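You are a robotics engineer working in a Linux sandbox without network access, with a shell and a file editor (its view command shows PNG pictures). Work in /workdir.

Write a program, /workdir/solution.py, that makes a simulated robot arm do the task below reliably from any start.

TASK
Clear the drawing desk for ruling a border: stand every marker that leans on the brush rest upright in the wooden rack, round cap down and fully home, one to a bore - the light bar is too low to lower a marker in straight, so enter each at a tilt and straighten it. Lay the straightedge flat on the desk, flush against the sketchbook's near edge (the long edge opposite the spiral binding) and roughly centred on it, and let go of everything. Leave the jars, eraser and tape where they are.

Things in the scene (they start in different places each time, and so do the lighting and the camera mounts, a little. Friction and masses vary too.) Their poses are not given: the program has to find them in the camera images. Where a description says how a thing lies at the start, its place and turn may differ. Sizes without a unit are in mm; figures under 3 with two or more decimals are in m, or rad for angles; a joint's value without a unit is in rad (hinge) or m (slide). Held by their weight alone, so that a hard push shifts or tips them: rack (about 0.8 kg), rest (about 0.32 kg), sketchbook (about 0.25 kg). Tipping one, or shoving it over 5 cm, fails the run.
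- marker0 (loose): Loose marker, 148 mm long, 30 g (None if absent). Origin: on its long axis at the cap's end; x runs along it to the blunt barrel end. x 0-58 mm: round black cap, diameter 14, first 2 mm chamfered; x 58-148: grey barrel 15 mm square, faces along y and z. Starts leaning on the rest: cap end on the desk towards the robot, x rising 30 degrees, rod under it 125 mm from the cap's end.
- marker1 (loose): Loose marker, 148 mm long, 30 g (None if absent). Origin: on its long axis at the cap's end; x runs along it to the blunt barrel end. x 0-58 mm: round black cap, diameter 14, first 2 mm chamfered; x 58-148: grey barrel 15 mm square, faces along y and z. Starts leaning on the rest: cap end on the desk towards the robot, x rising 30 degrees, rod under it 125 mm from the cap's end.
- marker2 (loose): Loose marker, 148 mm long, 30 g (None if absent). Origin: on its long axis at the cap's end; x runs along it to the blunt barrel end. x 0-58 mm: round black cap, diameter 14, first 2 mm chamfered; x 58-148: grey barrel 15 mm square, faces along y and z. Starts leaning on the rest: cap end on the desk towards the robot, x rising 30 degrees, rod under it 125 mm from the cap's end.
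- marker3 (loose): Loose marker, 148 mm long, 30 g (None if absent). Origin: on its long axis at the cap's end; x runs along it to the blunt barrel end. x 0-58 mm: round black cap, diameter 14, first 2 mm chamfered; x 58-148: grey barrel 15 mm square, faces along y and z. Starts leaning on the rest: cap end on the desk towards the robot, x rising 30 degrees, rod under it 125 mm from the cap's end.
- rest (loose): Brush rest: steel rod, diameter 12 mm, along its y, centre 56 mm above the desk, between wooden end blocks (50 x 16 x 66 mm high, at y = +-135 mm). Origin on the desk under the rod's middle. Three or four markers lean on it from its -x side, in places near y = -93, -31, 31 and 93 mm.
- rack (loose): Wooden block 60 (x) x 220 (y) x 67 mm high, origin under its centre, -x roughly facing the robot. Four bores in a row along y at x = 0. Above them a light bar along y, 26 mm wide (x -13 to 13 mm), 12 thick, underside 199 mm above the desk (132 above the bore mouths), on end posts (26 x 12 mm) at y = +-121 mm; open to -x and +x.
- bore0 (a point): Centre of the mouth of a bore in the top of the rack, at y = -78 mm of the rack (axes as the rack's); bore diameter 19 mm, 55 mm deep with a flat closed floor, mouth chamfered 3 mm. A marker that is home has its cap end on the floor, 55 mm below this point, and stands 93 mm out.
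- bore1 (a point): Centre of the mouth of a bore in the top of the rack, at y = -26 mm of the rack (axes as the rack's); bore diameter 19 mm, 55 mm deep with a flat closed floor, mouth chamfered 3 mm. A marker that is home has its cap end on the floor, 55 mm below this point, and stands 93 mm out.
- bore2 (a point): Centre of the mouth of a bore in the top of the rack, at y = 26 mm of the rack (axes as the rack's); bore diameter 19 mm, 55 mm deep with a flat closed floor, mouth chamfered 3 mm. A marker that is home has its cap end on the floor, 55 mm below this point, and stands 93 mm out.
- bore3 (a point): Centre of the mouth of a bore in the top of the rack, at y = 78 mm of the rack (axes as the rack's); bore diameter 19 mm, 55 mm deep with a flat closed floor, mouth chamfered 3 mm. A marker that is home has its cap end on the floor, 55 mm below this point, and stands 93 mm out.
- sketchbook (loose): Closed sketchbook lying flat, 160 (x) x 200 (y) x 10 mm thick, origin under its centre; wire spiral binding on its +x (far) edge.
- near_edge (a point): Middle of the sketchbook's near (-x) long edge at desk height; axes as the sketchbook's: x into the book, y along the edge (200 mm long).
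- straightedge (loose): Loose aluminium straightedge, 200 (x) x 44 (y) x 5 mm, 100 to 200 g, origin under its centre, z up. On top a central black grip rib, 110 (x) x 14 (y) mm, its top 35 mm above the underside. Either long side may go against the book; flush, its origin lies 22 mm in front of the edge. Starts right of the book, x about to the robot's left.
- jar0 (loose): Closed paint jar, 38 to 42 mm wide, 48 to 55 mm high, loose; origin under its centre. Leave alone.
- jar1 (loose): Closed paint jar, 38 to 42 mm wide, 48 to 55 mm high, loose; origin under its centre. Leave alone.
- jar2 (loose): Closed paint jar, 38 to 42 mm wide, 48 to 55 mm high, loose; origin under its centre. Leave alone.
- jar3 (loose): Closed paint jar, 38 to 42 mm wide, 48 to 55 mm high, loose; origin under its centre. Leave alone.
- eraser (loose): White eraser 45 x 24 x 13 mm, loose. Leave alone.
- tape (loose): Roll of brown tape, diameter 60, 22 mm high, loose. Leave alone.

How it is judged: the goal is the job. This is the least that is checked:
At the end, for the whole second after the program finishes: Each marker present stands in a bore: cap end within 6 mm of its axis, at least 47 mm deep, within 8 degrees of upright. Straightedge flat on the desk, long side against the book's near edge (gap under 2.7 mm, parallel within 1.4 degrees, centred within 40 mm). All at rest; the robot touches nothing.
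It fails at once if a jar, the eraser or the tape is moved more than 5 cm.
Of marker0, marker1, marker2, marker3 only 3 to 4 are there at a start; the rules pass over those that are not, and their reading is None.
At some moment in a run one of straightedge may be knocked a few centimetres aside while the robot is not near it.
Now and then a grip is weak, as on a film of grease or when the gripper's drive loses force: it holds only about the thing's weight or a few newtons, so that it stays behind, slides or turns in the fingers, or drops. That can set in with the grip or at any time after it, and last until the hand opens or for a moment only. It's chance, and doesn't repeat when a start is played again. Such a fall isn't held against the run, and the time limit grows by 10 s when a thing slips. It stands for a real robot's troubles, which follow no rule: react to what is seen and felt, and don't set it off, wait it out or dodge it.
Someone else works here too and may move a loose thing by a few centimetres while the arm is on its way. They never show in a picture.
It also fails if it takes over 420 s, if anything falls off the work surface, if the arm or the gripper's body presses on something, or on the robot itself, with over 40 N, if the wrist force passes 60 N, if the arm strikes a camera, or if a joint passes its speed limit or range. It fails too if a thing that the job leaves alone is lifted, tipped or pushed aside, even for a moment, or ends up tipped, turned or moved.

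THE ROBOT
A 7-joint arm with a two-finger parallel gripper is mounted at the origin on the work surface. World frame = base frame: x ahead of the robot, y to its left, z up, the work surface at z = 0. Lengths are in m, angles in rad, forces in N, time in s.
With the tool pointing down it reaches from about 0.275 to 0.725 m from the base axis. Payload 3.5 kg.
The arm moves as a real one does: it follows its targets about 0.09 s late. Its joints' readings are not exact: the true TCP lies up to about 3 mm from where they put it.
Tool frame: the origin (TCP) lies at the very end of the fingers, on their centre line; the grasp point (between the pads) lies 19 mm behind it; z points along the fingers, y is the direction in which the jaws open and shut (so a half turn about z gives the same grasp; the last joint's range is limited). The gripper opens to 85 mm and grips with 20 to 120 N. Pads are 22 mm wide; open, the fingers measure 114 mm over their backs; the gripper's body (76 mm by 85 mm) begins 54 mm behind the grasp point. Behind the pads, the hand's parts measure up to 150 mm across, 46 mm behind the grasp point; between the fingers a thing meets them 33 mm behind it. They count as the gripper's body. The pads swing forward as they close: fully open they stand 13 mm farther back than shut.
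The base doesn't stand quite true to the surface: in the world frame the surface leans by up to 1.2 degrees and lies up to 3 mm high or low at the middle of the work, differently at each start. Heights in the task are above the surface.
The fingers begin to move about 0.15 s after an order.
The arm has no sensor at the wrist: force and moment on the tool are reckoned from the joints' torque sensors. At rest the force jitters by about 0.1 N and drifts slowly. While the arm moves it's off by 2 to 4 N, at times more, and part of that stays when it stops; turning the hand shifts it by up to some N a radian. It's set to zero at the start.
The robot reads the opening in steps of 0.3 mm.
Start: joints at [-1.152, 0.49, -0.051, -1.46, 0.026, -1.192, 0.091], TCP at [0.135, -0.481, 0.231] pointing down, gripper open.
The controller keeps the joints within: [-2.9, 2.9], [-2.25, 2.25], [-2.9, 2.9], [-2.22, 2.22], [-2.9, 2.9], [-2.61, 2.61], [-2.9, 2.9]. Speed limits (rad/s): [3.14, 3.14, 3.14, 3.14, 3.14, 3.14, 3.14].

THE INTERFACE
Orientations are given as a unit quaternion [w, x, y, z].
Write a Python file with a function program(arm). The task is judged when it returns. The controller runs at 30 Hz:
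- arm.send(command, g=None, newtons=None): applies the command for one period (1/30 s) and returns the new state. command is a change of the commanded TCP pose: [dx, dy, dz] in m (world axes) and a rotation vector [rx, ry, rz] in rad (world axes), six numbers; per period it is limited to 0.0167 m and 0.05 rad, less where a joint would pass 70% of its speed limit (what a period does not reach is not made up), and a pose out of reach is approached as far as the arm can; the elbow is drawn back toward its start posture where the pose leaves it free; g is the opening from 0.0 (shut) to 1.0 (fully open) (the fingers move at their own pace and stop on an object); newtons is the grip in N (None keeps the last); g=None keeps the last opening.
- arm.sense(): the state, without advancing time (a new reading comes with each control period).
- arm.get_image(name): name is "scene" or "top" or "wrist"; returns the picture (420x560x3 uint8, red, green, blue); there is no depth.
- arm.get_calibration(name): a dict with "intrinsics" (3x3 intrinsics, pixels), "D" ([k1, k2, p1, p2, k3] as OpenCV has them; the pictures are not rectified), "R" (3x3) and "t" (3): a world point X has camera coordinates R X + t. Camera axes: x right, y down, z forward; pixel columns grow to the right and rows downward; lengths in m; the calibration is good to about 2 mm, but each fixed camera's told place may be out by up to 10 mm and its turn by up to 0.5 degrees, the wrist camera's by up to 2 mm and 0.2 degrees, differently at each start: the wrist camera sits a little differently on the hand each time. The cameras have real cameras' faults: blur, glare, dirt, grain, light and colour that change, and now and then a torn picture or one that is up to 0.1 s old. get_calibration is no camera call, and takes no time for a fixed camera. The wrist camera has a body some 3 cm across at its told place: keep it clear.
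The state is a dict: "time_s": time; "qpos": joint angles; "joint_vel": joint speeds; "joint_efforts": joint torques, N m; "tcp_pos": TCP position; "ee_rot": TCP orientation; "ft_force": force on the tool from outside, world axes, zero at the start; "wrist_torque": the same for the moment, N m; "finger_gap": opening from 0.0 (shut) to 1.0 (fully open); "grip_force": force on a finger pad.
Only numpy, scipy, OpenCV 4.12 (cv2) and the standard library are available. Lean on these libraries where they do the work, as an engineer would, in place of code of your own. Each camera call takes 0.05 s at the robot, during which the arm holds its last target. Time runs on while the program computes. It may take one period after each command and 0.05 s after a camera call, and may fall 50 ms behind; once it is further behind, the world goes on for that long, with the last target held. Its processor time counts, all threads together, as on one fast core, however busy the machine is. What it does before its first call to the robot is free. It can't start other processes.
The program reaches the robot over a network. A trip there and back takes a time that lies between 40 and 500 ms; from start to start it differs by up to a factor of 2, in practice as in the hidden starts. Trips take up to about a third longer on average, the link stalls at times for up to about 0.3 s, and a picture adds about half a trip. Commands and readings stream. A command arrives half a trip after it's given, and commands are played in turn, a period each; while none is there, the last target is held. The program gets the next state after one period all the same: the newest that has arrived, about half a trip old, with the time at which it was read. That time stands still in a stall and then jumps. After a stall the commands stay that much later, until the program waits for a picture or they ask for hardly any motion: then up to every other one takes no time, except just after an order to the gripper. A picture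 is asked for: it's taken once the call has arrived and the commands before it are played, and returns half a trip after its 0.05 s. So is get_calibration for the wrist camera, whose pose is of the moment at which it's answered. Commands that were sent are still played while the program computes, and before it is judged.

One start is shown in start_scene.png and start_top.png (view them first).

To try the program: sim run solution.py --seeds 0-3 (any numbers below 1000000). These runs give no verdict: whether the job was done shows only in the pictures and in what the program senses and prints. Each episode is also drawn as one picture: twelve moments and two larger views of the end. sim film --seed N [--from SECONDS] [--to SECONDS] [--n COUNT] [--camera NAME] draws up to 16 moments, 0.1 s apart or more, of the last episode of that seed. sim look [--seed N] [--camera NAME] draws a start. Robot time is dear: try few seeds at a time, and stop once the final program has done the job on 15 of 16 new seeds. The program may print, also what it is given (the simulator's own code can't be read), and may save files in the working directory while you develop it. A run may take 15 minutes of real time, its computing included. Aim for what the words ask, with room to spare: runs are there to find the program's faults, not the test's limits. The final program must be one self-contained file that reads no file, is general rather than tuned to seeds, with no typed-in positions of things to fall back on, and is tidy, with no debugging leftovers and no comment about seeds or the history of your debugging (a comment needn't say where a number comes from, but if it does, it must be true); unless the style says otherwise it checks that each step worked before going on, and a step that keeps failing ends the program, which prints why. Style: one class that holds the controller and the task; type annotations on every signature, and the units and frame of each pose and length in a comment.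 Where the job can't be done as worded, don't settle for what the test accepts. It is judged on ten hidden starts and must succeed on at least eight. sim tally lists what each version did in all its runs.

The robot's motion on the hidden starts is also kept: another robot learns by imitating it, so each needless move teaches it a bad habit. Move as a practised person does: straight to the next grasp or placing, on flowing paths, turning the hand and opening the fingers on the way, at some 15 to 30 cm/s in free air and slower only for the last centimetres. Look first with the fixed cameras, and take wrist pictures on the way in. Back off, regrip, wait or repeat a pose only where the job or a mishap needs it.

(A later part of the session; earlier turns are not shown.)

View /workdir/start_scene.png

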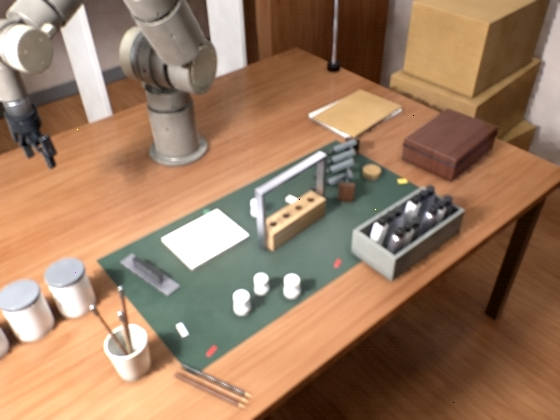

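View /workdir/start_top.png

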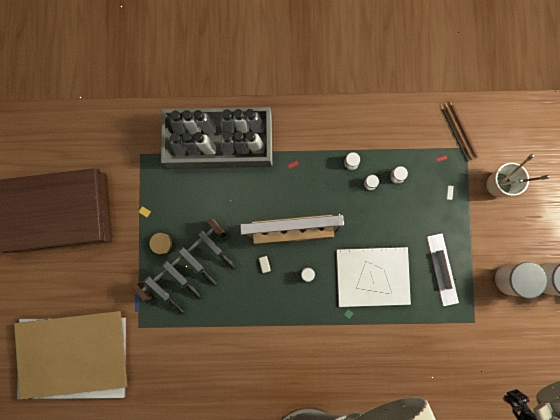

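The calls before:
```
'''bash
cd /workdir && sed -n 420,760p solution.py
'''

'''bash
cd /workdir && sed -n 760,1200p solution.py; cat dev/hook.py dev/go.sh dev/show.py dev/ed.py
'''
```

```text
TURN_RATES = np.array([0.8, 0.8, 1.3])  # rad/s about the world's axes in free air
JOINT_SPEED = 1.85  # rad/s, safely below the speed at which the controller cuts commands short
START_JOINTS = np.array([-1.152, 0.49, -0.051, -1.46, 0.026, -1.192, 0.091])
JOINT_LIMITS = np.array([2.9, 2.25, 2.9, 2.22, 2.9, 2.61, 2.9])
# Each joint's axis and sign, and the link after it (m, the joint's frame), fitted to the arm's readings.
LINKS = [("z", 1, shift(0, 0.1194, 0.3447)), ("y", 1, shift(z=0.4167)), ("z", 1, shift(y=-0.0993)),
         ("y", -1, shift(z=0.3311)), ("z", 1, shift(y=-0.0761)), ("y", -1, shift(z=0.3611)),
         ("z", 1, turn("z", np.pi))]
ELBOW_PULL = np.array([0, 1, 1, 1, 1, 1, 0]) * 0.02  # share of the way to the start posture per period
DOWN = turn("x", np.pi)  # the hand pointing down, its camera on the +x side


def trajectory(start: Pose, legs: Sequence[Leg], pace: float = 1.0) -> Array:
    """Hand poses (world), one per period, along the legs, with smooth ends and rounded corners."""
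    poses = np.array([start] + [pose for pose, _ in legs])
    rotations = Rotation.from_matrix(poses[:, :3, :3])
    quats = rotations.as_quat()
    quats[1:] *= np.cumprod(np.where((quats[1:] * quats[:-1]).sum(axis=1) < 0, -1, 1))[:, None]
    speeds = np.array([speed for _, speed in legs])
    turns = (rotations[1:] * rotations[:-1].inv()).as_rotvec() / TURN_RATES
    spans = np.maximum(np.linalg.norm(np.diff(poses[:, :3, 3], axis=0), axis=1) / speeds,
                       np.linalg.norm(turns, axis=1) / np.minimum(6.5 * speeds, 1.0))
    times = np.r_[0, np.cumsum(spans / pace + 1e-6)]
    window = np.hanning(15)
    ticks = np.arange(-6, times[-1] / PERIOD + 7) * PERIOD
    track = np.column_stack([np.interp(ticks, times, c) for c in np.c_[poses[:, :3, 3], quats].T])
    track = convolve1d(track, window / window.sum(), axis=0, mode="nearest")
    path = np.tile(np.eye(4), (len(track), 1, 1))
    path[:, :3, 3], path[:, :3, :3] = track[:, :3], Rotation.from_quat(track[:, 3:]).as_matrix()
    return path


def motion(start: Pose, end: Pose) -> Array:
    """The command (m and rad, world axes) that takes the hand from one pose to another."""
    return np.r_[end[:3, 3] - start[:3, 3], cv2.Rodrigues(end[:3, :3] @ start[:3, :3].T)[0].ravel()]


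def kinematics(joints: Array) -> tuple[Pose, Array]:
    """The hand's pose and Jacobian (world) at the given joint angles."""
    pose, origins, axes = np.eye(4), np.empty((7, 3)), np.empty((7, 3))
    for k, (axis, sign, link) in enumerate(LINKS):
        origins[k], axes[k] = pose[:3, 3], sign * pose[:3, "xyz".index(axis)]
        pose = pose @ turn(axis, sign * joints[k]) @ link
    return pose, np.c_[np.cross(axes, pose[:3, 3] - origins), axes].T


def rehearse(joints: Array, path: Array) -> SimpleNamespace:
    """Follow a path on the model of the arm. Returns the joints at its end, their top speed (rad/s) and
    their room (rad) to a limit, to a straight elbow or to an elbow that sinks towards the desk."""
    room, speed, stride = np.inf, 0.0, 4
    for k, goal in enumerate(path[::-stride][::-1]):
        before = joints
        for pull in (stride, 0):
            pose, jacobian = kinematics(joints)
            drift = pull * ELBOW_PULL * (START_JOINTS - joints)
            error = motion(pose, goal) - jacobian @ drift
            joints = joints + drift + jacobian.T @ np.linalg.solve(jacobian @ jacobian.T + 1e-4 * np.eye(6), error)
        if k > 0:
            speed = max(speed, np.abs(joints - before).max() / (stride * PERIOD))
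        room = min(room, np.min(JOINT_LIMITS - np.abs(joints)), -0.3 - joints[3], 1.8 - joints[1])
        if room < -0.2:
            break
    return SimpleNamespace(joints=joints, speed=speed, room=room)


def box_points(boxes: Boxes) -> Array:
    """Corners, edge middles and face middles (m) of boxes."""
    lattice = np.array(list(itertools.product((-1, 0, 1), repeat=3)))
    return np.concatenate([apply(frame, lattice * half) for frame, half in zip(*boxes)])


# ---------------------------------------------------------------- the task

BORES = [shift(0, y * MM, 67 * MM) for y in (-78, -26, 26, 78)]  # mouths in the rack's frame, right to left
BORE_DEPTH = 55 * MM
# Way into a bore: depth of the cap's end (mm), tilt towards the robot (degrees), speed (m/s).
# The barrel's end stays in front of the light bar until it is low enough to swing in under it.
ENTRY = [(-12, 13, FAST), (6, 12, SLOW), (15, 11, SLOW), (20, 8.5, SLOW), (25, 4.5, SLOW), (32, 1, SLOW), (52, 0, SLOW)]
# The hand's yaw (degrees, rack's frame) on entering and when home, in order of preference. Coming
# from the left gives the elbow room where the rack is close to the base.
ENTRY_YAWS = [(0, 0), (-12, -6), (-22, -6), (-22, -16), (-32, -10), (-32, -20), (-42, -14), (-42, -28), (12, 6)]
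GRIP_ALONG = 80 * MM  # from the cap's end: on the barrel, at about the centre of mass
GRIP_DEPTH = 12 * MM  # how far the fingertips reach past the marker's axis
LEAN = shift(-69.3 * MM, 0, 5.1 * MM) @ turn("y", -30 * DEG)  # a leaning marker, from the desk under its grip
LEANING = placed(MARKER, LEAN)
LEAN_PLACE = -45.7 * MM  # x of that point of the desk in the rest's frame
SLOTS = np.array([-93, -31, 31, 93]) * MM  # y of the markers' places in the rest's frame
RULE_GRIP = shift(z=16 * MM) @ DOWN  # the hand in the straightedge's frame
FLUSH = shift(x=-102 * MM) @ turn("z", np.pi / 2)  # the straightedge in the book's frame when flush
NUDGE = 1.5 * MM  # how far the straightedge is slid on past touching the book, to close any gap
SET_DOWN = 2 * MM  # height above the desk at which it is let go, since the arm is too stiff to press it down
FULL_GAP, OPEN_GAP, RELEASE_GAP, HOLD_GAP = 85 * MM, 32 * MM, 24 * MM, 15 * MM  # finger openings
GRIP_FORCE = 20.0  # light, so that a thing slides in the fingers before anything is overloaded
ROOM, CLEAR = 0.03, 4 * MM  # a plan's margin is 1 with this much room in the joints (rad) and around the hand
ATTEMPTS = 5


def marker_grip(angle: float, depth: float = GRIP_DEPTH) -> Pose:
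    """The hand in a marker's frame: fingers at `angle` (rad) to the way to the cap, `depth` (m) past the axis."""
    return shift(x=GRIP_ALONG) @ turn("y", np.pi / 2 - angle) @ DOWN @ shift(z=depth)


def in_bore(depth: float, tilt: float, yaw: float) -> Pose:
    """A marker in a bore's frame, the part of it that is inside centred (m, rad)."""
    middle = min(depth, depth / 2 + MM)
    return shift(z=-middle) @ turn("y", -tilt) @ turn("z", yaw) @ turn("y", -np.pi / 2) @ shift(x=middle - depth)


def approach(goal: Pose) -> list[Leg]:
    """Legs along the fingers onto the hand pose `goal` (world)."""
    return [(goal @ shift(z=-0.05), FAST), (goal @ shift(z=-0.012), MEDIUM), (goal, SLOW)]


def lift(start: Pose, height: float) -> list[Leg]:
    """Legs straight up by `height` (m) from the hand pose `start` (world)."""
    return [(shift(z=0.012) @ start, MEDIUM), (shift(z=height) @ start, FAST)]


def off_rack(home: Pose) -> list[Leg]:
    """Legs that draw the open hand, from the pose `home` (world), off a marker in the rack. The hand
    dips as it goes, since backing straight out would fold the elbow beyond its limit."""
    return [(home @ shift(z=-0.03) @ turn("y", -7 * DEG), MEDIUM),
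            (home @ shift(0.015, 0, -0.095) @ turn("y", -25 * DEG), FAST)]


def first_good(plans: Iterable[Plan]) -> Plan:
    """The first plan with a margin of 1, or else the one with the largest margin."""
    best = SimpleNamespace(margin=-np.inf)
    for plan in plans:
        if plan.margin >= 1:
            return plan
        best = max(best, plan, key=lambda p: p.margin)
    return best


def clearance(path: Array, gap: float, things: Sequence[Thing], load: Boxes = NO_BOXES) -> float:
    """Least distance (m) along a path between things and the hand, which is open by `gap` (m)
    and carries `load` (tool frame)."""
    hand = join([hand_boxes(gap), load])
    corners = box_points(hand)
    low, high = corners.min(axis=0) - 0.02, corners.max(axis=0) + 0.02
    boxes = join(boxes_of(shape, pose) for shape, pose in things)
    points = np.concatenate([apply(pose, shape.points[::3]) for shape, pose in things])
    least = 1.0
    for pose in [path[0], *path[::-4]]:
        local = apply(inv(pose), points)
        near = ((local > low) & (local < high)).all(axis=1)
        least = min(least, distance(hand, local[near]), distance(boxes, apply(pose, corners)))
    return least


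class DeskClearer:
    """Drives the arm and does the task. A step that keeps failing raises RuntimeError."""

    def __init__(self, arm: Any) -> None:
        self.arm = arm
        self.lens: dict = arm.get_calibration("wrist")
        self.state: dict = arm.sense()
        self.target: Pose = kinematics(START_JOINTS)[0]  # the commanded hand pose, world
        self.camera: Pose = inv(self.hand()) @ camera_pose(self.lens)  # the wrist camera, tool frame
        self.departure: list[Leg] = []  # the way off what the hand is at; the next travel begins with it
        self.trail: list[Pose] = []  # hand poses (world) of the last move
        self.desk_matrix: Array = np.zeros((3, 3))  # normal equations of the desk's plane,
        self.desk_vector: Array = np.zeros(3)  # z = a x + b y + c (m, world)
        self.note_desk(shift(x=0.5), 4 * MM, 1 * DEG)
        self.overview: View | None = None  # the top picture of the start
        self.top_error: Pose | None = None  # takes places seen from the top to where the wrist camera sees them
        self.rack: Pose = np.eye(4)  # as last seen, world
        self.rest: Pose = np.eye(4)  # as last seen, world
        self.book: Pose = np.eye(4)  # as last seen, world
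        self.rule: Pose = np.eye(4)  # the straightedge as last seen, world
        self.jars: list[Pose] = []  # world
        self.clutter: list[Thing] = []  # the low things on the desk, mapped only once a marker has fallen
        self.count: int = 3  # markers known to be present
        self.waiting: list[Pose] = []  # markers on the rest, world, right to left
        self.standing: dict[int, Pose] = {}  # markers that are home, by bore, in the rack's frame
        self.lost_at: list[Array] = []  # places (m, world) where markers left the hand, latest first

    # ------------------------------------------------------------ controller

    def hand(self) -> Pose:
        """The measured hand pose, world."""
        pose = shift(*self.state["tcp_pos"])
        pose[:3, :3] = Rotation.from_quat(self.state["ee_rot"], scalar_first=True).as_matrix()
        return pose

    def gap(self) -> float:
        """The measured opening, m."""
        return self.state["finger_gap"] * FULL_GAP

    def empty(self) -> bool:
        """Whether the closed fingers have nothing between them."""
        return self.gap() < 9 * MM

    def firm(self) -> bool:
        """Whether the pads press with about the force that was asked for."""
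        return self.state["grip_force"] > 0.6 * GRIP_FORCE

    def step(self, pose: Pose, gap: float | None = None) -> None:
        """Command a hand pose (world), and perhaps an opening (m), for one period."""
        self.state = self.arm.send(motion(self.target, pose), None if gap is None else gap / FULL_GAP,
                                   None if gap is None else GRIP_FORCE)
        self.target = pose

    def hold(self, limit: float, done: Callable[[], bool] = lambda: False) -> None:
        """Hold still for `limit` s or until `done`."""
        for _ in range(round(limit / PERIOD)):
            if done():
                return
            self.step(self.target)

    def move(self, legs: Sequence[Leg], gap: float | None = None, gap_at: float = 0.0,
             abort: Callable[[], bool] = lambda: False, force_limit: float = 20.0) -> bool:
        """Run along the legs, ordering an opening (m) `gap_at` s into the move (negative: before its end).
        Stops and returns False at an unexpected force (N) or when told to `abort`."""
        path = trajectory(self.target, legs)
        haste = rehearse(self.state["qpos"], path).speed / JOINT_SPEED
        if haste > 1:
            path = trajectory(self.target, legs, 1 / min(haste, 2))
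        order = min(round(gap_at / PERIOD), len(path) - 1) % len(path)
        forces = [self.state["ft_force"]] * 3
        self.trail = [self.target]
        for k, pose in enumerate(path):
            self.step(pose, gap if k == order else None)
            self.trail.append(pose)
            forces.append(self.state["ft_force"])
            force, usual = np.mean(forces[-3:], axis=0), np.median(forces[-45:], axis=0)
            if np.linalg.norm(force - usual) > force_limit and np.linalg.norm(force) > np.linalg.norm(usual):
                return False
            if abort():
                stride = to_twist(inv(self.trail[-2]) @ pose)
                for share in (0.75, 0.5, 0.25):
                    self.step(self.target @ from_twist(share * stride))
                return False
        return True

    def way_back(self) -> list[Leg]:
        """Legs that retrace the last move."""
        return [(pose, MEDIUM) for pose in self.trail[-2:0:-4] + self.trail[:1]]

    def travel(self, goal: Pose, gap: float = OPEN_GAP) -> None:
        """Take the empty hand to `goal` (world), opening it to `gap` (m) on the way."""
        start = self.departure[-1][0] if self.departure else self.target
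        legs, self.departure = self.departure + self.route(start, goal, self.obstacles()).legs, []
        if not self.move(legs, gap, 0.9):
            self.move(self.way_back()[:4])
            raise RuntimeError("the hand ran into something in free air")

    def grasp(self, legs: Sequence[Leg]) -> bool:
        """Move onto a thing and close the fingers as the hand arrives. If it is not held then,
        open again and leave the way back as the departure."""
        if self.move(legs, gap=0.0, gap_at=-0.15, force_limit=12):
            self.hold(1.5, lambda: self.firm() or self.empty())
            if not self.empty() and self.gap() < HOLD_GAP + 3 * MM:
                return True
        self.departure = self.way_back()
        self.release(OPEN_GAP)
        return False

    def carry(self, legs: Sequence[Leg]) -> bool:
        """Carry off what has just been grasped; False if it is lost on the way. If the grip is
        felt to give before the thing is well off its support, take hold of it again first."""
        start = self.target
        if self.move(legs, abort=lambda: self.empty() or not self.firm() and self.target[2, 3] < start[2, 3] + 0.012):
            return True
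        if not self.empty() and not self.firm() and self.target[2, 3] < start[2, 3] + 0.03:
            print("The grip has gone weak; taking hold again.")
            self.move([(start, SLOW)])
            self.release(RELEASE_GAP)
            self.hold(1.0, lambda: self.gap() > RELEASE_GAP - 2 * MM)
            self.step(start, 0.0)
            self.hold(1.5, lambda: self.firm() or self.empty())
            if self.move(legs, abort=self.empty):
                return True
        if not self.empty():
            raise RuntimeError("what the hand carries ran into something")
        return False

    def release(self, gap: float) -> None:
        """Open to `gap` (m) and give the fingers time to come off the thing."""
        self.step(self.target, gap)
        self.hold(0.2)

    # ------------------------------------------------------------ looking

    def top_view(self) -> View:
        calibration = self.arm.get_calibration("top")
        return make_view(self.arm.get_image("top"), calibration, camera_pose(calibration), NO_BOXES)

    def wrist_view(self, settle: float = 0.2) -> View:
        """A wrist picture after `settle` s at rest."""
        self.hold(settle)
        image = self.arm.get_image("wrist")
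        self.state = self.arm.sense()
        hand = self.hand()
        # The arm rests within a millimetre or two of its target; beyond that, commands were cut short.
        error = to_twist(inv(self.target) @ hand)
        self.target = self.target @ from_twist(error * (1.0 if np.linalg.norm(error[:3]) > 4 * MM else 0.1))
        frames, halves = hand_boxes(self.gap())
        return make_view(image, self.lens, hand @ self.camera, (hand @ frames[3:], halves[3:] + MM))

    def note_desk(self, pose: Pose, height_error: float = 1.5 * MM, tilt_error: float = 0.6 * DEG) -> None:
        """Add the pose (world) of a thing that stands on the desk to the estimate of its plane."""
        rows = np.array([[pose[0, 3], pose[1, 3], 1], [1, 0, 0], [0, 1, 0]])
        weighted = rows.T / np.array([height_error, tilt_error, tilt_error]) ** 2
        self.desk_matrix += weighted @ rows
        self.desk_vector += weighted @ [pose[2, 3], -pose[0, 2], -pose[1, 2]]

    def on_desk(self, pose: Pose) -> Pose:
        """The pose (world) flat on the desk with the same place and heading."""
        a, b, c = np.linalg.solve(self.desk_matrix, self.desk_vector)
        x, y = pose[:2, 3]
        return shift(x, y, a * x + b * y + c) @ turn("x", b) @ turn("y", -a) @ turn("z", heading(pose))

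    def levelled(self, pose: Pose) -> Pose:
        """The pose (world) parallel to the desk with the same origin and heading."""
        flat = self.on_desk(pose)
        flat[2, 3] = pose[2, 3]
        return flat

    def survey(self) -> None:
        """Find the things in the top camera's picture."""
        for _ in range(ATTEMPTS):
            view = self.overview = self.top_view()
            rack, book = seen_from_top(view, RACK_TOP, 24 * DEG, 2)[0], seen_from_top(view, BOOK, 20 * DEG, 1)[0]
            rests = [(match, self.leaning_markers(view, match.pose))
                     for match in seen_from_top(view, REST_TOP, 48 * DEG, 2) if match.quality > 0.22]
            rests = [(rest, markers) for rest, markers in rests if len(markers) > 1]
            if rack.quality > 0.45 and book.quality > 0.35 and rests:
                rest, self.waiting = max(rests, key=lambda r: r[0].quality + 0.2 * len(r[1]))
                self.rack, self.rest, self.book = rack.pose, rest.pose, book.pose
                self.rule = seen_from_top(view, RULE_TOP, 44 * DEG, 2, book.pose[1, 3] - 0.08)[0].pose
                known = join(boxes_of(shape, pose) for shape, pose in self.obstacles())
                self.jars = [match.pose for match in seen_from_top(view, JAR, 0, 4)[:4]
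                             if match.quality > 0.55 and distance(known, apply(match.pose, [(0, 0, 0.05)])) > 0.015]
                return
        raise RuntimeError("the rack, the sketchbook or the rest with its markers is not in the top picture")

    @staticmethod
    def leaning_markers(view: View, rest: Pose) -> list[Pose]:
        """The markers (world) that lean on the rest (world), right to left."""
```

```text
        """The markers (world) that lean on the rest (world), right to left."""
        poses = [rest @ shift(x=LEAN_PLACE) @ turn("z", a * DEG) for a in (-6, -3, 0, 3, 6)]
        matches = []
        for slot in SLOTS:
            offsets = np.outer(slot + np.arange(-32, 33) * MM, rest[:3, 1])
            matches += [refine(view, LEANING, pose, FIXED_HEIGHT, reaches=(4, 2, 2))
                        for pose in search(view, LEANING, poses, offsets, 4 * MM, 1)]
        matches = distinct((m for m in matches if m.share > 0.5), 25 * MM)
        markers = [m.pose @ LEAN for m in matches if m.quality > max(0.25, 0.55 * matches[0].quality)]
        return sorted(markers, key=lambda pose: (inv(rest) @ pose)[1, 3])

    def see_rest(self, view: View) -> bool:
        """Update the rest and the markers on it from a wrist picture that shows all of it."""
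        rest = locate(view, REST, self.on_desk(self.rest), 65 * MM, 12 * DEG, ON_DESK)
        if rest.quality < 0.25:
            return False
        if rest.share > 0.85:
            self.note_desk(rest.pose)
        base = self.levelled(rest.pose) if rest.share > 0.85 else self.on_desk(rest.pose)
        if self.top_error is None:
            self.top_error = shift(*np.clip(base[:2, 3] - self.rest[:2, 3], -0.02, 0.02))
            self.rack, self.book, self.rule, *self.jars = (
                self.on_desk(self.top_error @ pose) for pose in (self.rack, self.book, self.rule, *self.jars))
        self.rest, self.waiting = base, self.leaning_markers(view, base)
        self.count = min(len(BORES), max(self.count, len(self.standing) + len(self.waiting)))
        return True

    def see_rack(self, view: View, held: Boxes = NO_BOXES) -> bool:
        """Update the rack from a wrist picture, looking past what is `held` (world)."""
        screen = join([held] + [boxes_of(MARKER, self.rack @ pose) for pose in self.standing.values()])
        rack = locate(view, RACK, self.on_desk(self.rack), 65 * MM, 12 * DEG, ON_DESK, screen)
        if rack.quality < 0.45:
            return False
        self.note_desk(rack.pose)
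        self.rack = rack.pose
        return True

    def see_held(self, view: View, shape: Shape, grip: Pose, screen: Boxes = NO_BOXES) -> Match:
        """Find the held thing, which was taken with the hand at `grip` in its frame. Returns that pose
        as it is seen, the quality of the fit and whether the thing has slipped between the pads."""
        pads = shift(z=-GRIP_DEPTH)
        pivot, held = self.hand() @ pads, placed(shape, inv(grip @ pads))
        offsets = np.mgrid[-4:5, -2:3, -1:2].reshape(3, -1).T * MM @ pivot[:3, :3].T
        match = best_of(refine(view, held, pivot, (1, 2, 0.5, 0.2, 0.4, 0.2), screen, (5, 3, 2, 2), start)
                        for start in [pivot] + search(view, held, [pivot], offsets, MM, 1, screen))
        slipped = False
        if match.quality < 0.5:
            poses = [pivot @ turn("y", a * DEG) for a in range(-45, 46, 3)]
            offsets = np.mgrid[-40:41:2, -2:3:2, -22:23:2].reshape(3, -1).T * MM @ pivot[:3, :3].T
            other = best_of(refine(view, held, pose, (4, 2, 4, 0.2, 4, 0.2), screen, (8, 6, 4, 3, 2))
                            for pose in search(view, held, poses, offsets, 2 * MM, 4, screen, 6 * MM))
            slipped = other.quality > max(match.quality + 0.15, 0.35)
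            match = other if slipped else match
        return SimpleNamespace(pose=grip @ pads @ inv(match.pose) @ self.hand(), quality=match.quality, slipped=slipped)

    def see_in_bore(self, view: View, bore: int) -> Pose | None:
        """The pose (bore's frame) of a marker that is in a bore, home or not."""
        mouth = self.rack @ BORES[bore]
        leans = [(0, 0)] + [(tilt, way) for tilt in (3, 5.5, 11) for way in range(0, 360, 30)]
        poses = [mouth @ turn("z", way * DEG) @ in_bore(0, tilt * DEG, (spin - way) * DEG)
                 for tilt, way in leans for spin in range(-45, 45, 15)]
        offsets = np.mgrid[-2:3:2, -2:3:2, -56:-8:2].reshape(3, -1).T * MM
        screen = join(boxes_of(shape, pose) for shape, pose in self.obstacles())
        match = best_of(refine(view, MARKER, pose, (3, 1, 1, 8, 2, 2), screen)
                        for pose in search(view, MARKER, poses, offsets, 3 * MM, 4, screen, 5 * MM))
        return inv(mouth) @ match.pose if match.quality > 0.36 else None

    def see_stray(self, view: View, near: Array) -> Pose | None:
        """The pose (world) of a marker that lies about near a place (m, world), flat or propped up."""
        screen = join(boxes_of(shape, pose) for shape, pose in self.obstacles())
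        known = self.waiting + [self.rack @ pose for pose in self.standing.values()]
        desk, matches = self.on_desk(shift(*near)), []
        lies = [(0, 0), (0, 10), (0, 67), (25, 0), (-25, 0), (12, 0), (-12, 0), (38, 0), (-38, 0)]
        for pitch, floor in lies:  # degrees; mm above the desk
            height = floor * MM + 7.4 * MM * np.cos(pitch * DEG) + 74 * MM * abs(np.sin(pitch * DEG))
            lie = shift(z=height) @ turn("y", -pitch * DEG) @ shift(x=-74 * MM)
            shape, spread = placed(MARKER, lie), (10, 10, 3, 8, 6, 5) if pitch else (10, 10, 0.5, 0.3, 0.5, 5)
            poses = [desk @ turn("z", a * DEG) for a in range(0, 360, 5)]
            for pose in search(view, shape, poses, grid(0.2, 4 * MM) @ desk[:3, :3].T, 6 * MM, 8):
                match = refine(view, shape, pose, spread, screen, (6, 4, 3, 3, 2, 2))
                match.pose = match.pose @ lie
                middle = apply(match.pose, (0.074, 0, 0))
                if match.share > 0.5 and all(np.linalg.norm(apply(k, (0.074, 0, 0)) - middle) > 0.012 for k in known):
                    matches.append(match)
            if matches and best_of(matches).quality > 0.48:
                break
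        return best_of(matches).pose if matches and best_of(matches).quality > 0.33 else None

    # ------------------------------------------------------------ planning

    def obstacles(self, without: Pose | None = None) -> list[Thing]:
        """What the hand must keep clear of, apart from the marker `without`."""
        markers = self.waiting + [self.rack @ pose for pose in self.standing.values()]
        return [(RACK, self.rack), (REST, self.rest), *((MARKER, pose) for pose in markers if pose is not without),
                *((JAR, pose) for pose in self.jars), *self.clutter]

    def map_clutter(self) -> None:
        """Add the low things to the obstacles, as they were in the first top picture."""
        if not self.clutter:
            matches = [(shape, seen_from_top(self.overview, shape, swing, 2)[0])
                       for shape, swing in ((TAPE, 0), (ERASER, 88 * DEG))]
            self.clutter = [(shape, self.on_desk(self.top_error @ match.pose))
                            for shape, match in matches if match.quality > 0.55]

    def route(self, start: Pose, goal: Pose, things: Sequence[Thing], load: Boxes = NO_BOXES) -> Plan:
        """A way through free air between two hand poses (world): straight, or round the rack's front."""
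        out, back = (shift(*self.rack[:3, 0] * min(0.0, -0.12 - (inv(self.rack) @ pose)[0, 3])) @ pose
                     for pose in (start, goal))
        raised = [shift(z=max(0.0, 0.2 - pose[2, 3])) @ pose for pose in (out, back)]
        ways = ([(pose, FAST) for pose in vias + [goal]] for vias in ([], [out], [back], [out, back], raised))
        gap = HOLD_GAP if len(load[0]) else OPEN_GAP
        return first_good(SimpleNamespace(legs=legs, margin=clearance(trajectory(start, legs), gap, things, load)
                                          / (2.5 * CLEAR) - 0.1 * (len(legs) - 1)) for legs in ways)

    def free_bore(self) -> int:
        return min(set(range(len(BORES))) - set(self.standing))

    def rack_lookout(self, grip: Pose, yaw: float, height: float) -> Pose:
        """The hand pose (world) that holds a marker just before the next bore, its cap `height` (m) above
        the mouth. The wrist camera sees both from there, and the light bar is still well clear."""
        return self.rack @ BORES[self.free_bore()] @ shift(-0.062, 0, height) @ in_bore(0, -5 * DEG, yaw) @ grip

    def entries(self, start: Pose, joints: Array, grip: Pose, things: Sequence[Thing], look: bool) -> Iterator[Plan]:
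        """Ways to put the held marker into the next bore from the hand pose `start` (world)."""
        mouth = self.rack @ BORES[self.free_bore()]
        for yaws in np.array(ENTRY_YAWS) * DEG:
            legs = [(mouth @ in_bore(depth * MM, tilt * DEG, np.interp(depth, (15, 53), yaws)) @ grip, speed)
                    for depth, tilt, speed in ENTRY]
            lookout, out = self.rack_lookout(grip, yaws[0], 0.012), off_rack(legs[-1][0])
            margin = rehearse(joints, trajectory(start, [(lookout, FAST)] * look + legs + out)).room / ROOM
            if margin > -0.5:
                margin = min(margin, clearance(trajectory(legs[0][0], legs[1:]), HOLD_GAP, things) / CLEAR,
                             clearance(trajectory(legs[-1][0], out), RELEASE_GAP, things) / CLEAR)
            yield SimpleNamespace(margin=margin, legs=legs, yaw=yaws[0])

    def picks(self, marker: Pose, angles: Sequence[float], for_rack: bool) -> Iterator[Plan]:
        """Ways to take a marker (world) at `angles` (degrees), if `for_rack` so that it can be put home."""
        things = self.obstacles(marker)
        marker = marker @ turn("x", -np.arctan2(marker[2, 1], marker[2, 2]))  # the pads will square it up
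        height = apply(inv(self.on_desk(marker)) @ marker, (GRIP_ALONG, 0, 0))[2]
        for angle in angles:
            axes = (marker @ marker_grip(angle * DEG))[2, :3]
            depth = min(GRIP_DEPTH, (height - 2.5 * MM - 11 * MM * abs(axes[0])) / max(-axes[2], 0.1))
            grip = marker_grip(angle * DEG, depth)
            if angle == -90:  # the hand the other way round
                grip = marker_grip(np.pi / 2, min(GRIP_DEPTH, height - 2.5 * MM)) @ turn("z", np.pi)
            goal = marker @ grip
            legs, up = approach(goal), lift(goal, max(0.03, 0.135 - goal[2, 3]))
            if self.target[2, 3] > 0.17:  # turn the hand before it gets down among the things
                legs.insert(0, (shift(z=max(0.0, 0.15 - legs[0][0][2, 3])) @ legs[0][0], FAST))
            path = trajectory(self.target, legs + up)
            rehearsal = rehearse(self.state["qpos"], path)
            plan = SimpleNamespace(margin=min(rehearsal.room / ROOM, clearance(path, OPEN_GAP, things) / CLEAR),
                                   grip=grip, legs=legs, lift=up, yaw=None)
            if for_rack and plan.margin > -0.5:
                entry = first_good(self.entries(path[-1], rehearsal.joints, grip, things, True))
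                plan.margin, plan.yaw = min(plan.margin, entry.margin), entry.yaw
            yield plan

    def layings(self, grip: Pose) -> Iterator[Plan]:
        """Ways to lay the held marker on a free patch of the desk, handy for a new grip."""
        self.map_clutter()
        things = self.obstacles() + [(BOOK, self.book), (RULE, self.rule)]
        boxes = join(boxes_of(shape, pose) for shape, pose in things)
        spots = [p for p in grid(0.5, 0.03) if p[0] > 0.3 and np.linalg.norm(p) > 0.36]
        spots.sort(key=lambda p: 0.1 * np.linalg.norm(p - self.target[:3, 3]) - min(distance(boxes, p[None]), 0.115))
        angle = np.arctan2(grip[0, 0], -grip[0, 2])  # between the fingers and the way to the cap
        flipped = angle < 0
        pitch = 0.0 if flipped else np.clip(angle - np.pi / 2, -35 * DEG, 20 * DEG)
        load = boxes_of(MARKER, inv(grip))
        points = box_points(join([load, hand_boxes(HOLD_GAP)]))
        for spot, yaw in itertools.product(spots[:6], (90, -90) if flipped else (0, 45, -45)):
            goal = shift(*spot) @ turn("z", np.arctan2(spot[1], spot[0]) + yaw * DEG) @ turn("y", -pitch) @ DOWN
            goal[2, 3] += 3 * MM - apply(inv(self.on_desk(goal)) @ goal, points)[:, 2].min()
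            above = shift(z=max(0.05, 0.16 - goal[2, 3])) @ goal
            legs = self.route(self.target, above, things, load).legs + [(shift(z=0.02) @ goal, FAST), (goal, SLOW)]
            path = trajectory(self.target, legs)
            yield SimpleNamespace(legs=legs, margin=min(rehearse(self.state["qpos"], path).room / ROOM,
                                                        clearance(path[10:], OPEN_GAP, things, load) / (3 * CLEAR)))

    # ------------------------------------------------------------ markers

    def look_at_rest(self) -> None:
        """Go to where the wrist camera sees the whole rest, and see what leans on it."""
        self.travel(self.rest @ shift(-0.06, -0.025, 0.165) @ DOWN)
        if not any(self.see_rest(self.wrist_view()) for _ in range(3)):
            raise RuntimeError("the brush rest is not where it was")

    def next_leaning(self) -> Pose | None:
        """Go close above the next marker on the rest; returns its pose (world) if it is still there."""
        base = self.waiting[0] @ inv(LEAN)
        self.travel(base @ shift(-0.005, 0, 0.102) @ DOWN)
        for _ in range(2):
            match = locate(self.wrist_view(), LEANING, base, 9 * MM, 5 * DEG, FIXED_HEIGHT)
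            if match.quality > 0.38:
                self.waiting[0] = match.pose @ LEAN
                return self.waiting[0]
        self.look_at_rest()
        return None

    def next_stray(self) -> Pose | None:
        """Search from above for a marker that is neither home nor known to be on the rest."""
        self.map_clutter()
        places = self.lost_at[:1] + [self.rest[:3, 3], apply(self.rack, (-0.08, 0, 0))] + self.lost_at[1:2]
        for place in places:
            bearing = np.arctan2(place[1], place[0])
            reach = np.clip(np.hypot(*place[:2]) - 0.06, 0.36, 0.62)
            start = self.departure[-1][0] if self.departure else self.target
            self.departure.append((shift(z=max(0.0, 0.17 - start[2, 3])) @ start, FAST))
            self.travel(turn("z", bearing) @ shift(reach, 0, 0.25) @ turn("y", -10 * DEG) @ DOWN, FULL_GAP)
            view = self.wrist_view()
            if outline(view, REST, self.rest, NO_BOXES).share > 0.85:
                self.see_rest(view)
            if len(self.standing) + len(self.waiting) >= self.count:
                return None
            marker = self.see_stray(view, apply(turn("z", bearing), (reach + 0.04, 0, 0)))
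            if marker is not None:
                self.step(self.target, OPEN_GAP)
                return marker
        raise RuntimeError("a marker is missing and cannot be found on the desk")

    def lose_marker(self) -> None:
        """Note where the marker left the hand."""
        print("A marker has slipped out of the fingers.")
        self.lost_at.insert(0, self.hand()[:3, 3])

    def set_down(self, grip: Pose) -> None:
        """Lay down a marker that is held (hand in its frame) in a way that does not suit the rack."""
< truncated lines 229-279 >
...ookout, put the held marker (hand in its frame) home. One that has slipped
        between the pads is not known well enough for that, and is laid down to be taken again."""
        tries = 0
        for _ in range(ATTEMPTS):
            view = self.wrist_view()
            if self.empty():
                self.lose_marker()
                return
            held = self.see_held(view, MARKER, grip)
            if not self.see_rack(view, boxes_of(MARKER, self.hand() @ inv(held.pose))) or held.quality < 0.3:
                continue
            if held.slipped or tries == 2:
                grip = held.pose
                break
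            plan = first_good(self.entries(self.target, self.state["qpos"], held.pose, self.obstacles(), False))
            if plan.margin <= -1:
                break
            tries += 1
            self.move(plan.legs, abort=self.empty, force_limit=10)
            way_back = self.way_back()
            if not self.empty() and self.seated(held.pose):
                self.release(RELEASE_GAP)
                self.note_home()
                self.departure = off_rack(self.target)
                self.camera = shift(y=-0.8 * inv(held.pose)[1, 3]) @ self.camera  # it was held on the centre line
                return
            if self.empty():
                self.lose_marker()
                self.after_loss_at_rack()
                return
            print("A marker has not gone into its bore; backing out.")
            self.move(way_back, force_limit=30)
        self.set_down(grip)

    def after_loss_at_rack(self) -> None:
        """See whether a marker lost on the way in has dropped into its bore, and press it home if it sticks."""
        for _ in range(ATTEMPTS):
            self.release(RELEASE_GAP)
            self.departure = self.departure or off_rack(self.target)[:1]
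            self.travel(self.rack @ BORES[self.free_bore()] @ shift(-0.12, 0, 0.11) @ turn("y", -32 * DEG) @ DOWN)
            view = self.wrist_view()
            self.see_rack(view)
            marker = self.see_in_bore(view, self.free_bore())
            if marker is None:
                return
            if marker[2, 3] < -BORE_DEPTH + 6 * MM:
                self.note_home()
                return
            spin = np.arctan2(marker[0, 1], marker[1, 1])
            marker, grip = marker @ turn("x", spin), marker_grip(54 * DEG)
            mouth = self.rack @ BORES[self.free_bore()]
            if self.grasp(approach(mouth @ marker @ grip)):
                self.move([(mouth @ in_bore(depth * MM, tilt * DEG, 0) @ grip, speed) for depth, tilt, speed in ENTRY
                           if depth * MM > -marker[2, 3]], force_limit=11)
        raise RuntimeError("a marker is stuck in the mouth of its bore")

    def shelve_markers(self) -> None:
        """Put every marker home."""
        self.count = max(self.count, len(self.waiting))
        self.look_at_rest()
        while len(self.standing) < self.count:
            home = len(self.standing)
            for _ in range(ATTEMPTS + 2):
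                marker = self.next_stray() if home + len(self.waiting) < self.count else self.next_leaning()
                grip = None if marker is None else self.take_marker(marker)
                if grip is not None:
                    self.insert_marker(grip)
                if len(self.standing) > home:
                    break
            else:
                raise RuntimeError("a marker could not be put home")

    # ------------------------------------------------------------ straightedge

    def see_rule(self, view: View) -> bool:
        """Update the straightedge from a wrist picture; it may lie partly on the book."""
        match = locate(view, RULE, self.on_desk(self.rule), 70 * MM, 30 * DEG, (10, 10, 5, 2, 1, 5))
        if match.quality < 0.4:
            return False
        flat = (inv(self.on_desk(match.pose)) @ match.pose)[2, 2] > np.cos(2.5 * DEG)
        self.rule = self.levelled(match.pose) if flat else match.pose
        return True

    def see_book(self, view: View, rule: Pose) -> bool:
        """Update the book from a wrist picture, looking past the straightedge at `rule` (world)."""
        match = locate(view, BOOK, self.on_desk(self.book), 70 * MM, 15 * DEG, ON_DESK, boxes_of(RULE, rule))
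        if match.quality < 0.4:
            return False
        self.book = self.levelled(match.pose)
        return True

    def find_rule(self, anywhere: bool) -> None:
        """Go above the straightedge, which may have been moved a little or, if `anywhere`, far."""
        view = self.top_view()
        if anywhere:
            matches = seen_from_top(view, RULE_TOP, 88 * DEG, 2, self.rack[1, 3] - 0.12)[:3]
        else:
            matches = [locate(view, RULE_TOP, inv(self.top_error) @ self.rule, 70 * MM, 30 * DEG, FIXED_HEIGHT)]
        for place in [self.top_error @ match.pose for match in matches if match.quality > 0.3] + [self.rule]:
            self.rule = self.on_desk(place)
            self.travel(self.rule @ shift(-0.012, 0, 0.085) @ DOWN)
            if any(self.see_rule(self.wrist_view()) for _ in range(2)):
                return
        if anywhere:
            raise RuntimeError("the straightedge cannot be found")
        self.find_rule_afresh()

    def find_rule_afresh(self) -> None:
        """Take the arm out of the top camera's way and search the whole desk for the straightedge."""
        self.travel(shift(*apply(self.rack, (-0.16, 0.08, 0.17))) @ DOWN)
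        self.find_rule(True)

    def carries(self, start: Pose) -> Iterator[Plan]:
        """Ways to take the straightedge from the hand pose `start` (world) to just before the book:
        low, or else over the jars. `drop_from` is the height (m) from which it then goes straight down."""
        places = [FLUSH @ turn("z", a) for a in (0, np.pi)]
        places.sort(key=lambda place: -(self.book @ place)[:3, 0] @ start[:3, 0])
        load = boxes_of(RULE, inv(RULE_GRIP))
        for place, (height, drop_from) in itertools.product(places, ((0.045, 0.022), (0.085, 0.08))):
            lookout, above, down = (self.book @ shift(x, 0, z) @ place @ RULE_GRIP
                                    for x, z in ((-0.03, height), (-0.004, drop_from), (0, 0)))
            legs = lift(start, height) + [(lookout, FAST)]
            path = trajectory(start, legs + [(above, FAST)])
            margin = min(rehearse(self.state["qpos"], path).room / ROOM,
                         clearance(path[12:], HOLD_GAP, self.obstacles(), load) / (4 * CLEAR),
                         clearance(down[None], OPEN_GAP, self.obstacles()) / CLEAR)
            yield SimpleNamespace(margin=margin, legs=legs, place=place, drop_from=drop_from)

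    def place_rule(self, plan: Plan) -> None:
        """Set the held straightedge down at the book's edge, sliding it the last bit up to the book."""
        for _ in range(ATTEMPTS):
            view = self.wrist_view()
            if self.empty():
                return
            held = self.see_held(view, RULE, RULE_GRIP)
            if held.quality > 0.3 and self.see_book(view, self.hand() @ inv(held.pose)):
                floor = SET_DOWN + max(0.0, self.on_desk(self.book)[2, 3] - self.book[2, 3]) + 3 * MM * held.slipped
                stages = [(-0.005, plan.drop_from, FAST), (-0.004, floor + 0.008, MEDIUM),
                          (-0.004, floor + MM, SLOW), (NUDGE, floor, 0.02)]  # x and z (m, book's frame), speed
                self.move([(self.book @ shift(x, 0, z) @ plan.place @ held.pose, speed) for x, z, speed in stages],
                          abort=self.empty, force_limit=12)
                return
        raise RuntimeError("the sketchbook or the held straightedge cannot be seen")

    def is_flush(self) -> bool:
        """Whether the straightedge, as last seen, lies on the desk against the middle of the book's edge."""
        seen = inv(self.book) @ self.rule
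        gaps = FLUSH[0, 3] - apply(seen, [(-0.1, 0, 0), (0.1, 0, 0)])[:, 0]
        return np.abs(gaps).max() < 2.2 * MM and abs(seen[1, 3]) < 20 * MM and seen[2, 3] < 3.5 * MM

    def lay_rule(self) -> None:
        """Lay the straightedge flush against the book's near edge and let go of it."""
        self.find_rule(False)
        self.note_desk(self.rule, 0.5 * MM)
        for _ in range(ATTEMPTS):
            goal = self.rule @ RULE_GRIP
            plan = first_good(self.carries(goal))
            if self.grasp(approach(goal)):
                if self.carry(plan.legs):
                    self.place_rule(plan)
                self.rule = self.hand() @ inv(RULE_GRIP)
                self.release(OPEN_GAP)
                self.departure = [(shift(z=0.025) @ self.target, MEDIUM)]

# ---- development wrapper
import sys, pickle, os, time as _time
np.set_printoptions(precision=3,suppress=True,linewidth=200)
_L={'n':0,'fits':[],'states':[],'dir':None}
_NAMES={id(v):k for k,v in dict(RACK=RACK,REST=REST,BOOK=BOOK,REST_TOP=REST_TOP,RULE_TOP=RULE_TOP,JAR=JAR,TAPE=TAPE,ERASER=ERASER,RULE=RULE,LEANING=LEANING,RACK_TOP=RACK_TOP,MARKER=MARKER).items()}
_mv=make_view
def _flush():
    if _L.get('view'): pickle.dump((_L['view'],_L['fits'],_L['know']),open(f"{_L['dir']}/v{_L['n']:02d}.pkl",'wb'))
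    pickle.dump(_L['states'],open(f"{_L['dir']}/states{_L['n']:02d}.pkl",'wb'));_L['states']=[]
def make_view(image,cal,camera,screen):
    _flush();_L['n']+=1;_L['view']=(image,cal,camera,screen);_L['fits']=[]
    _L['know']={k:(v.copy() if hasattr(v,'copy') else v) for k,v in vars(_L['D']).items() if k not in('arm','trail','view','overview')};_flush();return _mv(image,cal,camera,screen)
_rf=refine
def refine(view,shape,*a,**k):
    m=_rf(view,shape,*a,**k);_L['fits'].append((_NAMES.get(id(shape),None) or vars(shape),m.pose,m.quality,m.share));return m
_fg=first_good
def first_good(plans):
    p=_fg(plans)
    if p.margin<1 and sys._getframe(1).f_code.co_name not in('picks','route'):print('   low margin',sys._getframe(1).f_code.co_name,plans.__name__,round(p.margin,2))
    return p
class Dev(DeskClearer):
    def step(self,pose,gap=None):
        super().step(pose,gap);s=self.state;_L['states'].append((s['time_s'],s['tcp_pos'],s['ft_force'],s['finger_gap'],s['grip_force'],s['qpos'],pose[:3,3].copy()))
    def say(self,*a): print(f"{self.state['time_s']:6.1f} v{_L['n']}",*a)
    def move(self,*a,**k):
        n=len(_L['states']);r=super().move(*a,**k);F=np.array([s[2] for s in _L['states'][n:]])
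        if not r or np.ptp(F,axis=0).max()>11:self.say('move',r,'dF',np.ptp(F,axis=0).round(1),'gap',round(self.gap()*1e3,1))
        return r
    def wrist_view(self,*a,**k):
        t=self.target;v=super().wrist_view(*a,**k);e=motion(t,self.hand());_L.setdefault('err',[]).append(e[:3]*1e3)
        if np.abs(e[:3]).max()>.0025:self.say('resync',e*1e3,self.state['qpos'])
        return v
    def grasp(self,legs):
        r=super().grasp(legs);self.say('grasp',r,'gap',round(self.gap()*1e3,1),'N',round(self.state['grip_force']),'pitch',round(np.arcsin(self.target[2,0])/DEG),'w',len(self.waiting),'n',self.count);return r
    def see_held(self,view,shape,grip,*a,**k):
        n=len(_L['fits']);g=super().see_held(view,shape,grip,*a,**k)
        self.say('held','SLIP'*g.slipped,(to_twist(inv(grip)@g.pose)/np.repeat([MM,DEG],3)).round(1),np.array([f[2] for f in _L['fits'][n:]]).round(2));return g
    def seated(self,grip):
        r=super().seated(grip);f=_L['fits'][0];self.say('seated',r,(to_twist(inv(self.rack)@f[1])/np.repeat([MM,DEG],3)).round(1),round(f[2],2));return r
    def is_flush(self):
        r=super().is_flush();d=inv(self.book)@self.rule;self.say('flush',r,(np.array([-0.102-apply(d,(x,0,0))[0] for x in(-.1,.1)]+list(d[1:3,3]))*1e3).round(1),np.array([f[2] for f in _L['fits']]).round(2));return r
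    def see_stray(self,*a):
        r=super().see_stray(*a);self.say('stray',None if r is None else (r[:3,3],r[:3,0]),np.sort([f[2] for f in _L['fits'] if not isinstance(f[0],str)])[::-1][:6].round(2));return r
    def see_in_bore(self,*a):
        r=super().see_in_bore(*a);self.say('in_bore',None if r is None else (r[:3,3],r[:3,0]),np.array([f[2] for f in _L['fits'][-4:]]).round(2));return r
    def route(self,*a):
        p=super().route(*a)
        if len(p.legs)>1 or p.margin<1:self.say('route',len(p.legs),round(p.margin,2))
        return p
    def next_leaning(self):
        o=self.waiting[0];r=super().next_leaning();self.say('leaning',None if r is None else (to_twist(inv(o)@r)/np.repeat([MM,DEG],3)).round(1),np.array([f[2] for f in _L['fits']]).round(2));return r
    def see_rack(self,*a,**k):
        o=self.rack;r=super().see_rack(*a,**k);self.say('rack',r,(to_twist(inv(o)@self.rack)/np.repeat([MM,DEG],3)).round(1),np.array([f[2] for f in _L['fits'] if f[0]=='RACK']).round(2));return r
#INJECT
def program(arm):
    _L['dir']='/workdir/runs/%d'%int(abs(arm.get_calibration('top')['t'][0])*1e6);os.makedirs(_L['dir'],exist_ok=True)
    for f in os.listdir(_L['dir']):os.remove(_L['dir']+'/'+f)
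    print('dir',_L['dir']);D=_L['D']=Dev.__new__(Dev);D.__init__(arm)
    try:D.run();D.say('DONE','track',np.mean(_L['err'],0).round(1),np.std(_L['err'],0).round(1))
    except RuntimeError as e:D.say('Stopped',e)
    finally:_flush()
cd /workdir; cat solution.py dev/hook.py > dev/run.py
[ -n "$2" ] && sed -i "/^#INJECT/r $2" dev/run.py
sim run dev/run.py --seeds $1 > dev/last.log; cat dev/last.log >> dev/all.log; cat dev/last.log
awk '/^seed [0-9]+:/{s=$2} $1=="dir"{sub(":","",s);system("rm -rf runs/s" s "; mv " $2 " runs/s" s)}' dev/last.log
import sys,pickle,glob;sys.path.insert(0,'.')
import solution as S
from solution import *
from draw import draw
def load(seed,n):
    (im,cal,cam,scr),fits,know=pickle.load(open(f'runs/s{seed}/v{n:02d}.pkl','rb'));return make_view(im,cal,cam,scr),fits,know
if __name__=='__main__':
    ims=[];k=float(sys.argv[1])
    for a in sys.argv[2:]:
        seed,ns=a.split(':')
        for n in ns.split(','):
            v,fits,_=load(seed,int(n));it=[]
            for name,p,q,sh in fits:
                best=max(f[2] for f in fits if type(f[0])==type(name) and (f[0]==name if isinstance(name,str) else True))
                if q>=best or name=='LEANING' and q>.3:it.append((getattr(S,name) if isinstance(name,str) else SimpleNamespace(**name),p))
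            print(seed,n,[(f[0] if isinstance(f[0],str) else 'm',round(f[2],2),round(float(f[3]),1)) for f in fits][:24])
            im=cv2.resize(draw(S,v,it),None,fx=k/2,fy=k/2,interpolation=cv2.INTER_AREA);cv2.putText(im,f'{seed}:{n}',(5,20),0,.7,(0,255,255),2);ims.append(im)
    c=int(2100//(560*k));ims+=[ims[0]*0]*(-len(ims)%c)
    cv2.imwrite('pics/a.png',np.vstack([np.hstack(ims[i:i+c]) for i in range(0,len(ims),c)]))
s=open('/workdir/solution.py').read()
def rep(a,b):
    global s
    assert s.count(a)==1,(s.count(a),a);s=s.replace(a,b)
def between(a,b,new):
    global s
    i=s.index(a);j=s.index(b,i);s=s[:i]+new+s[j:]
def save():open('/workdir/solution.py','w').write(s)
```

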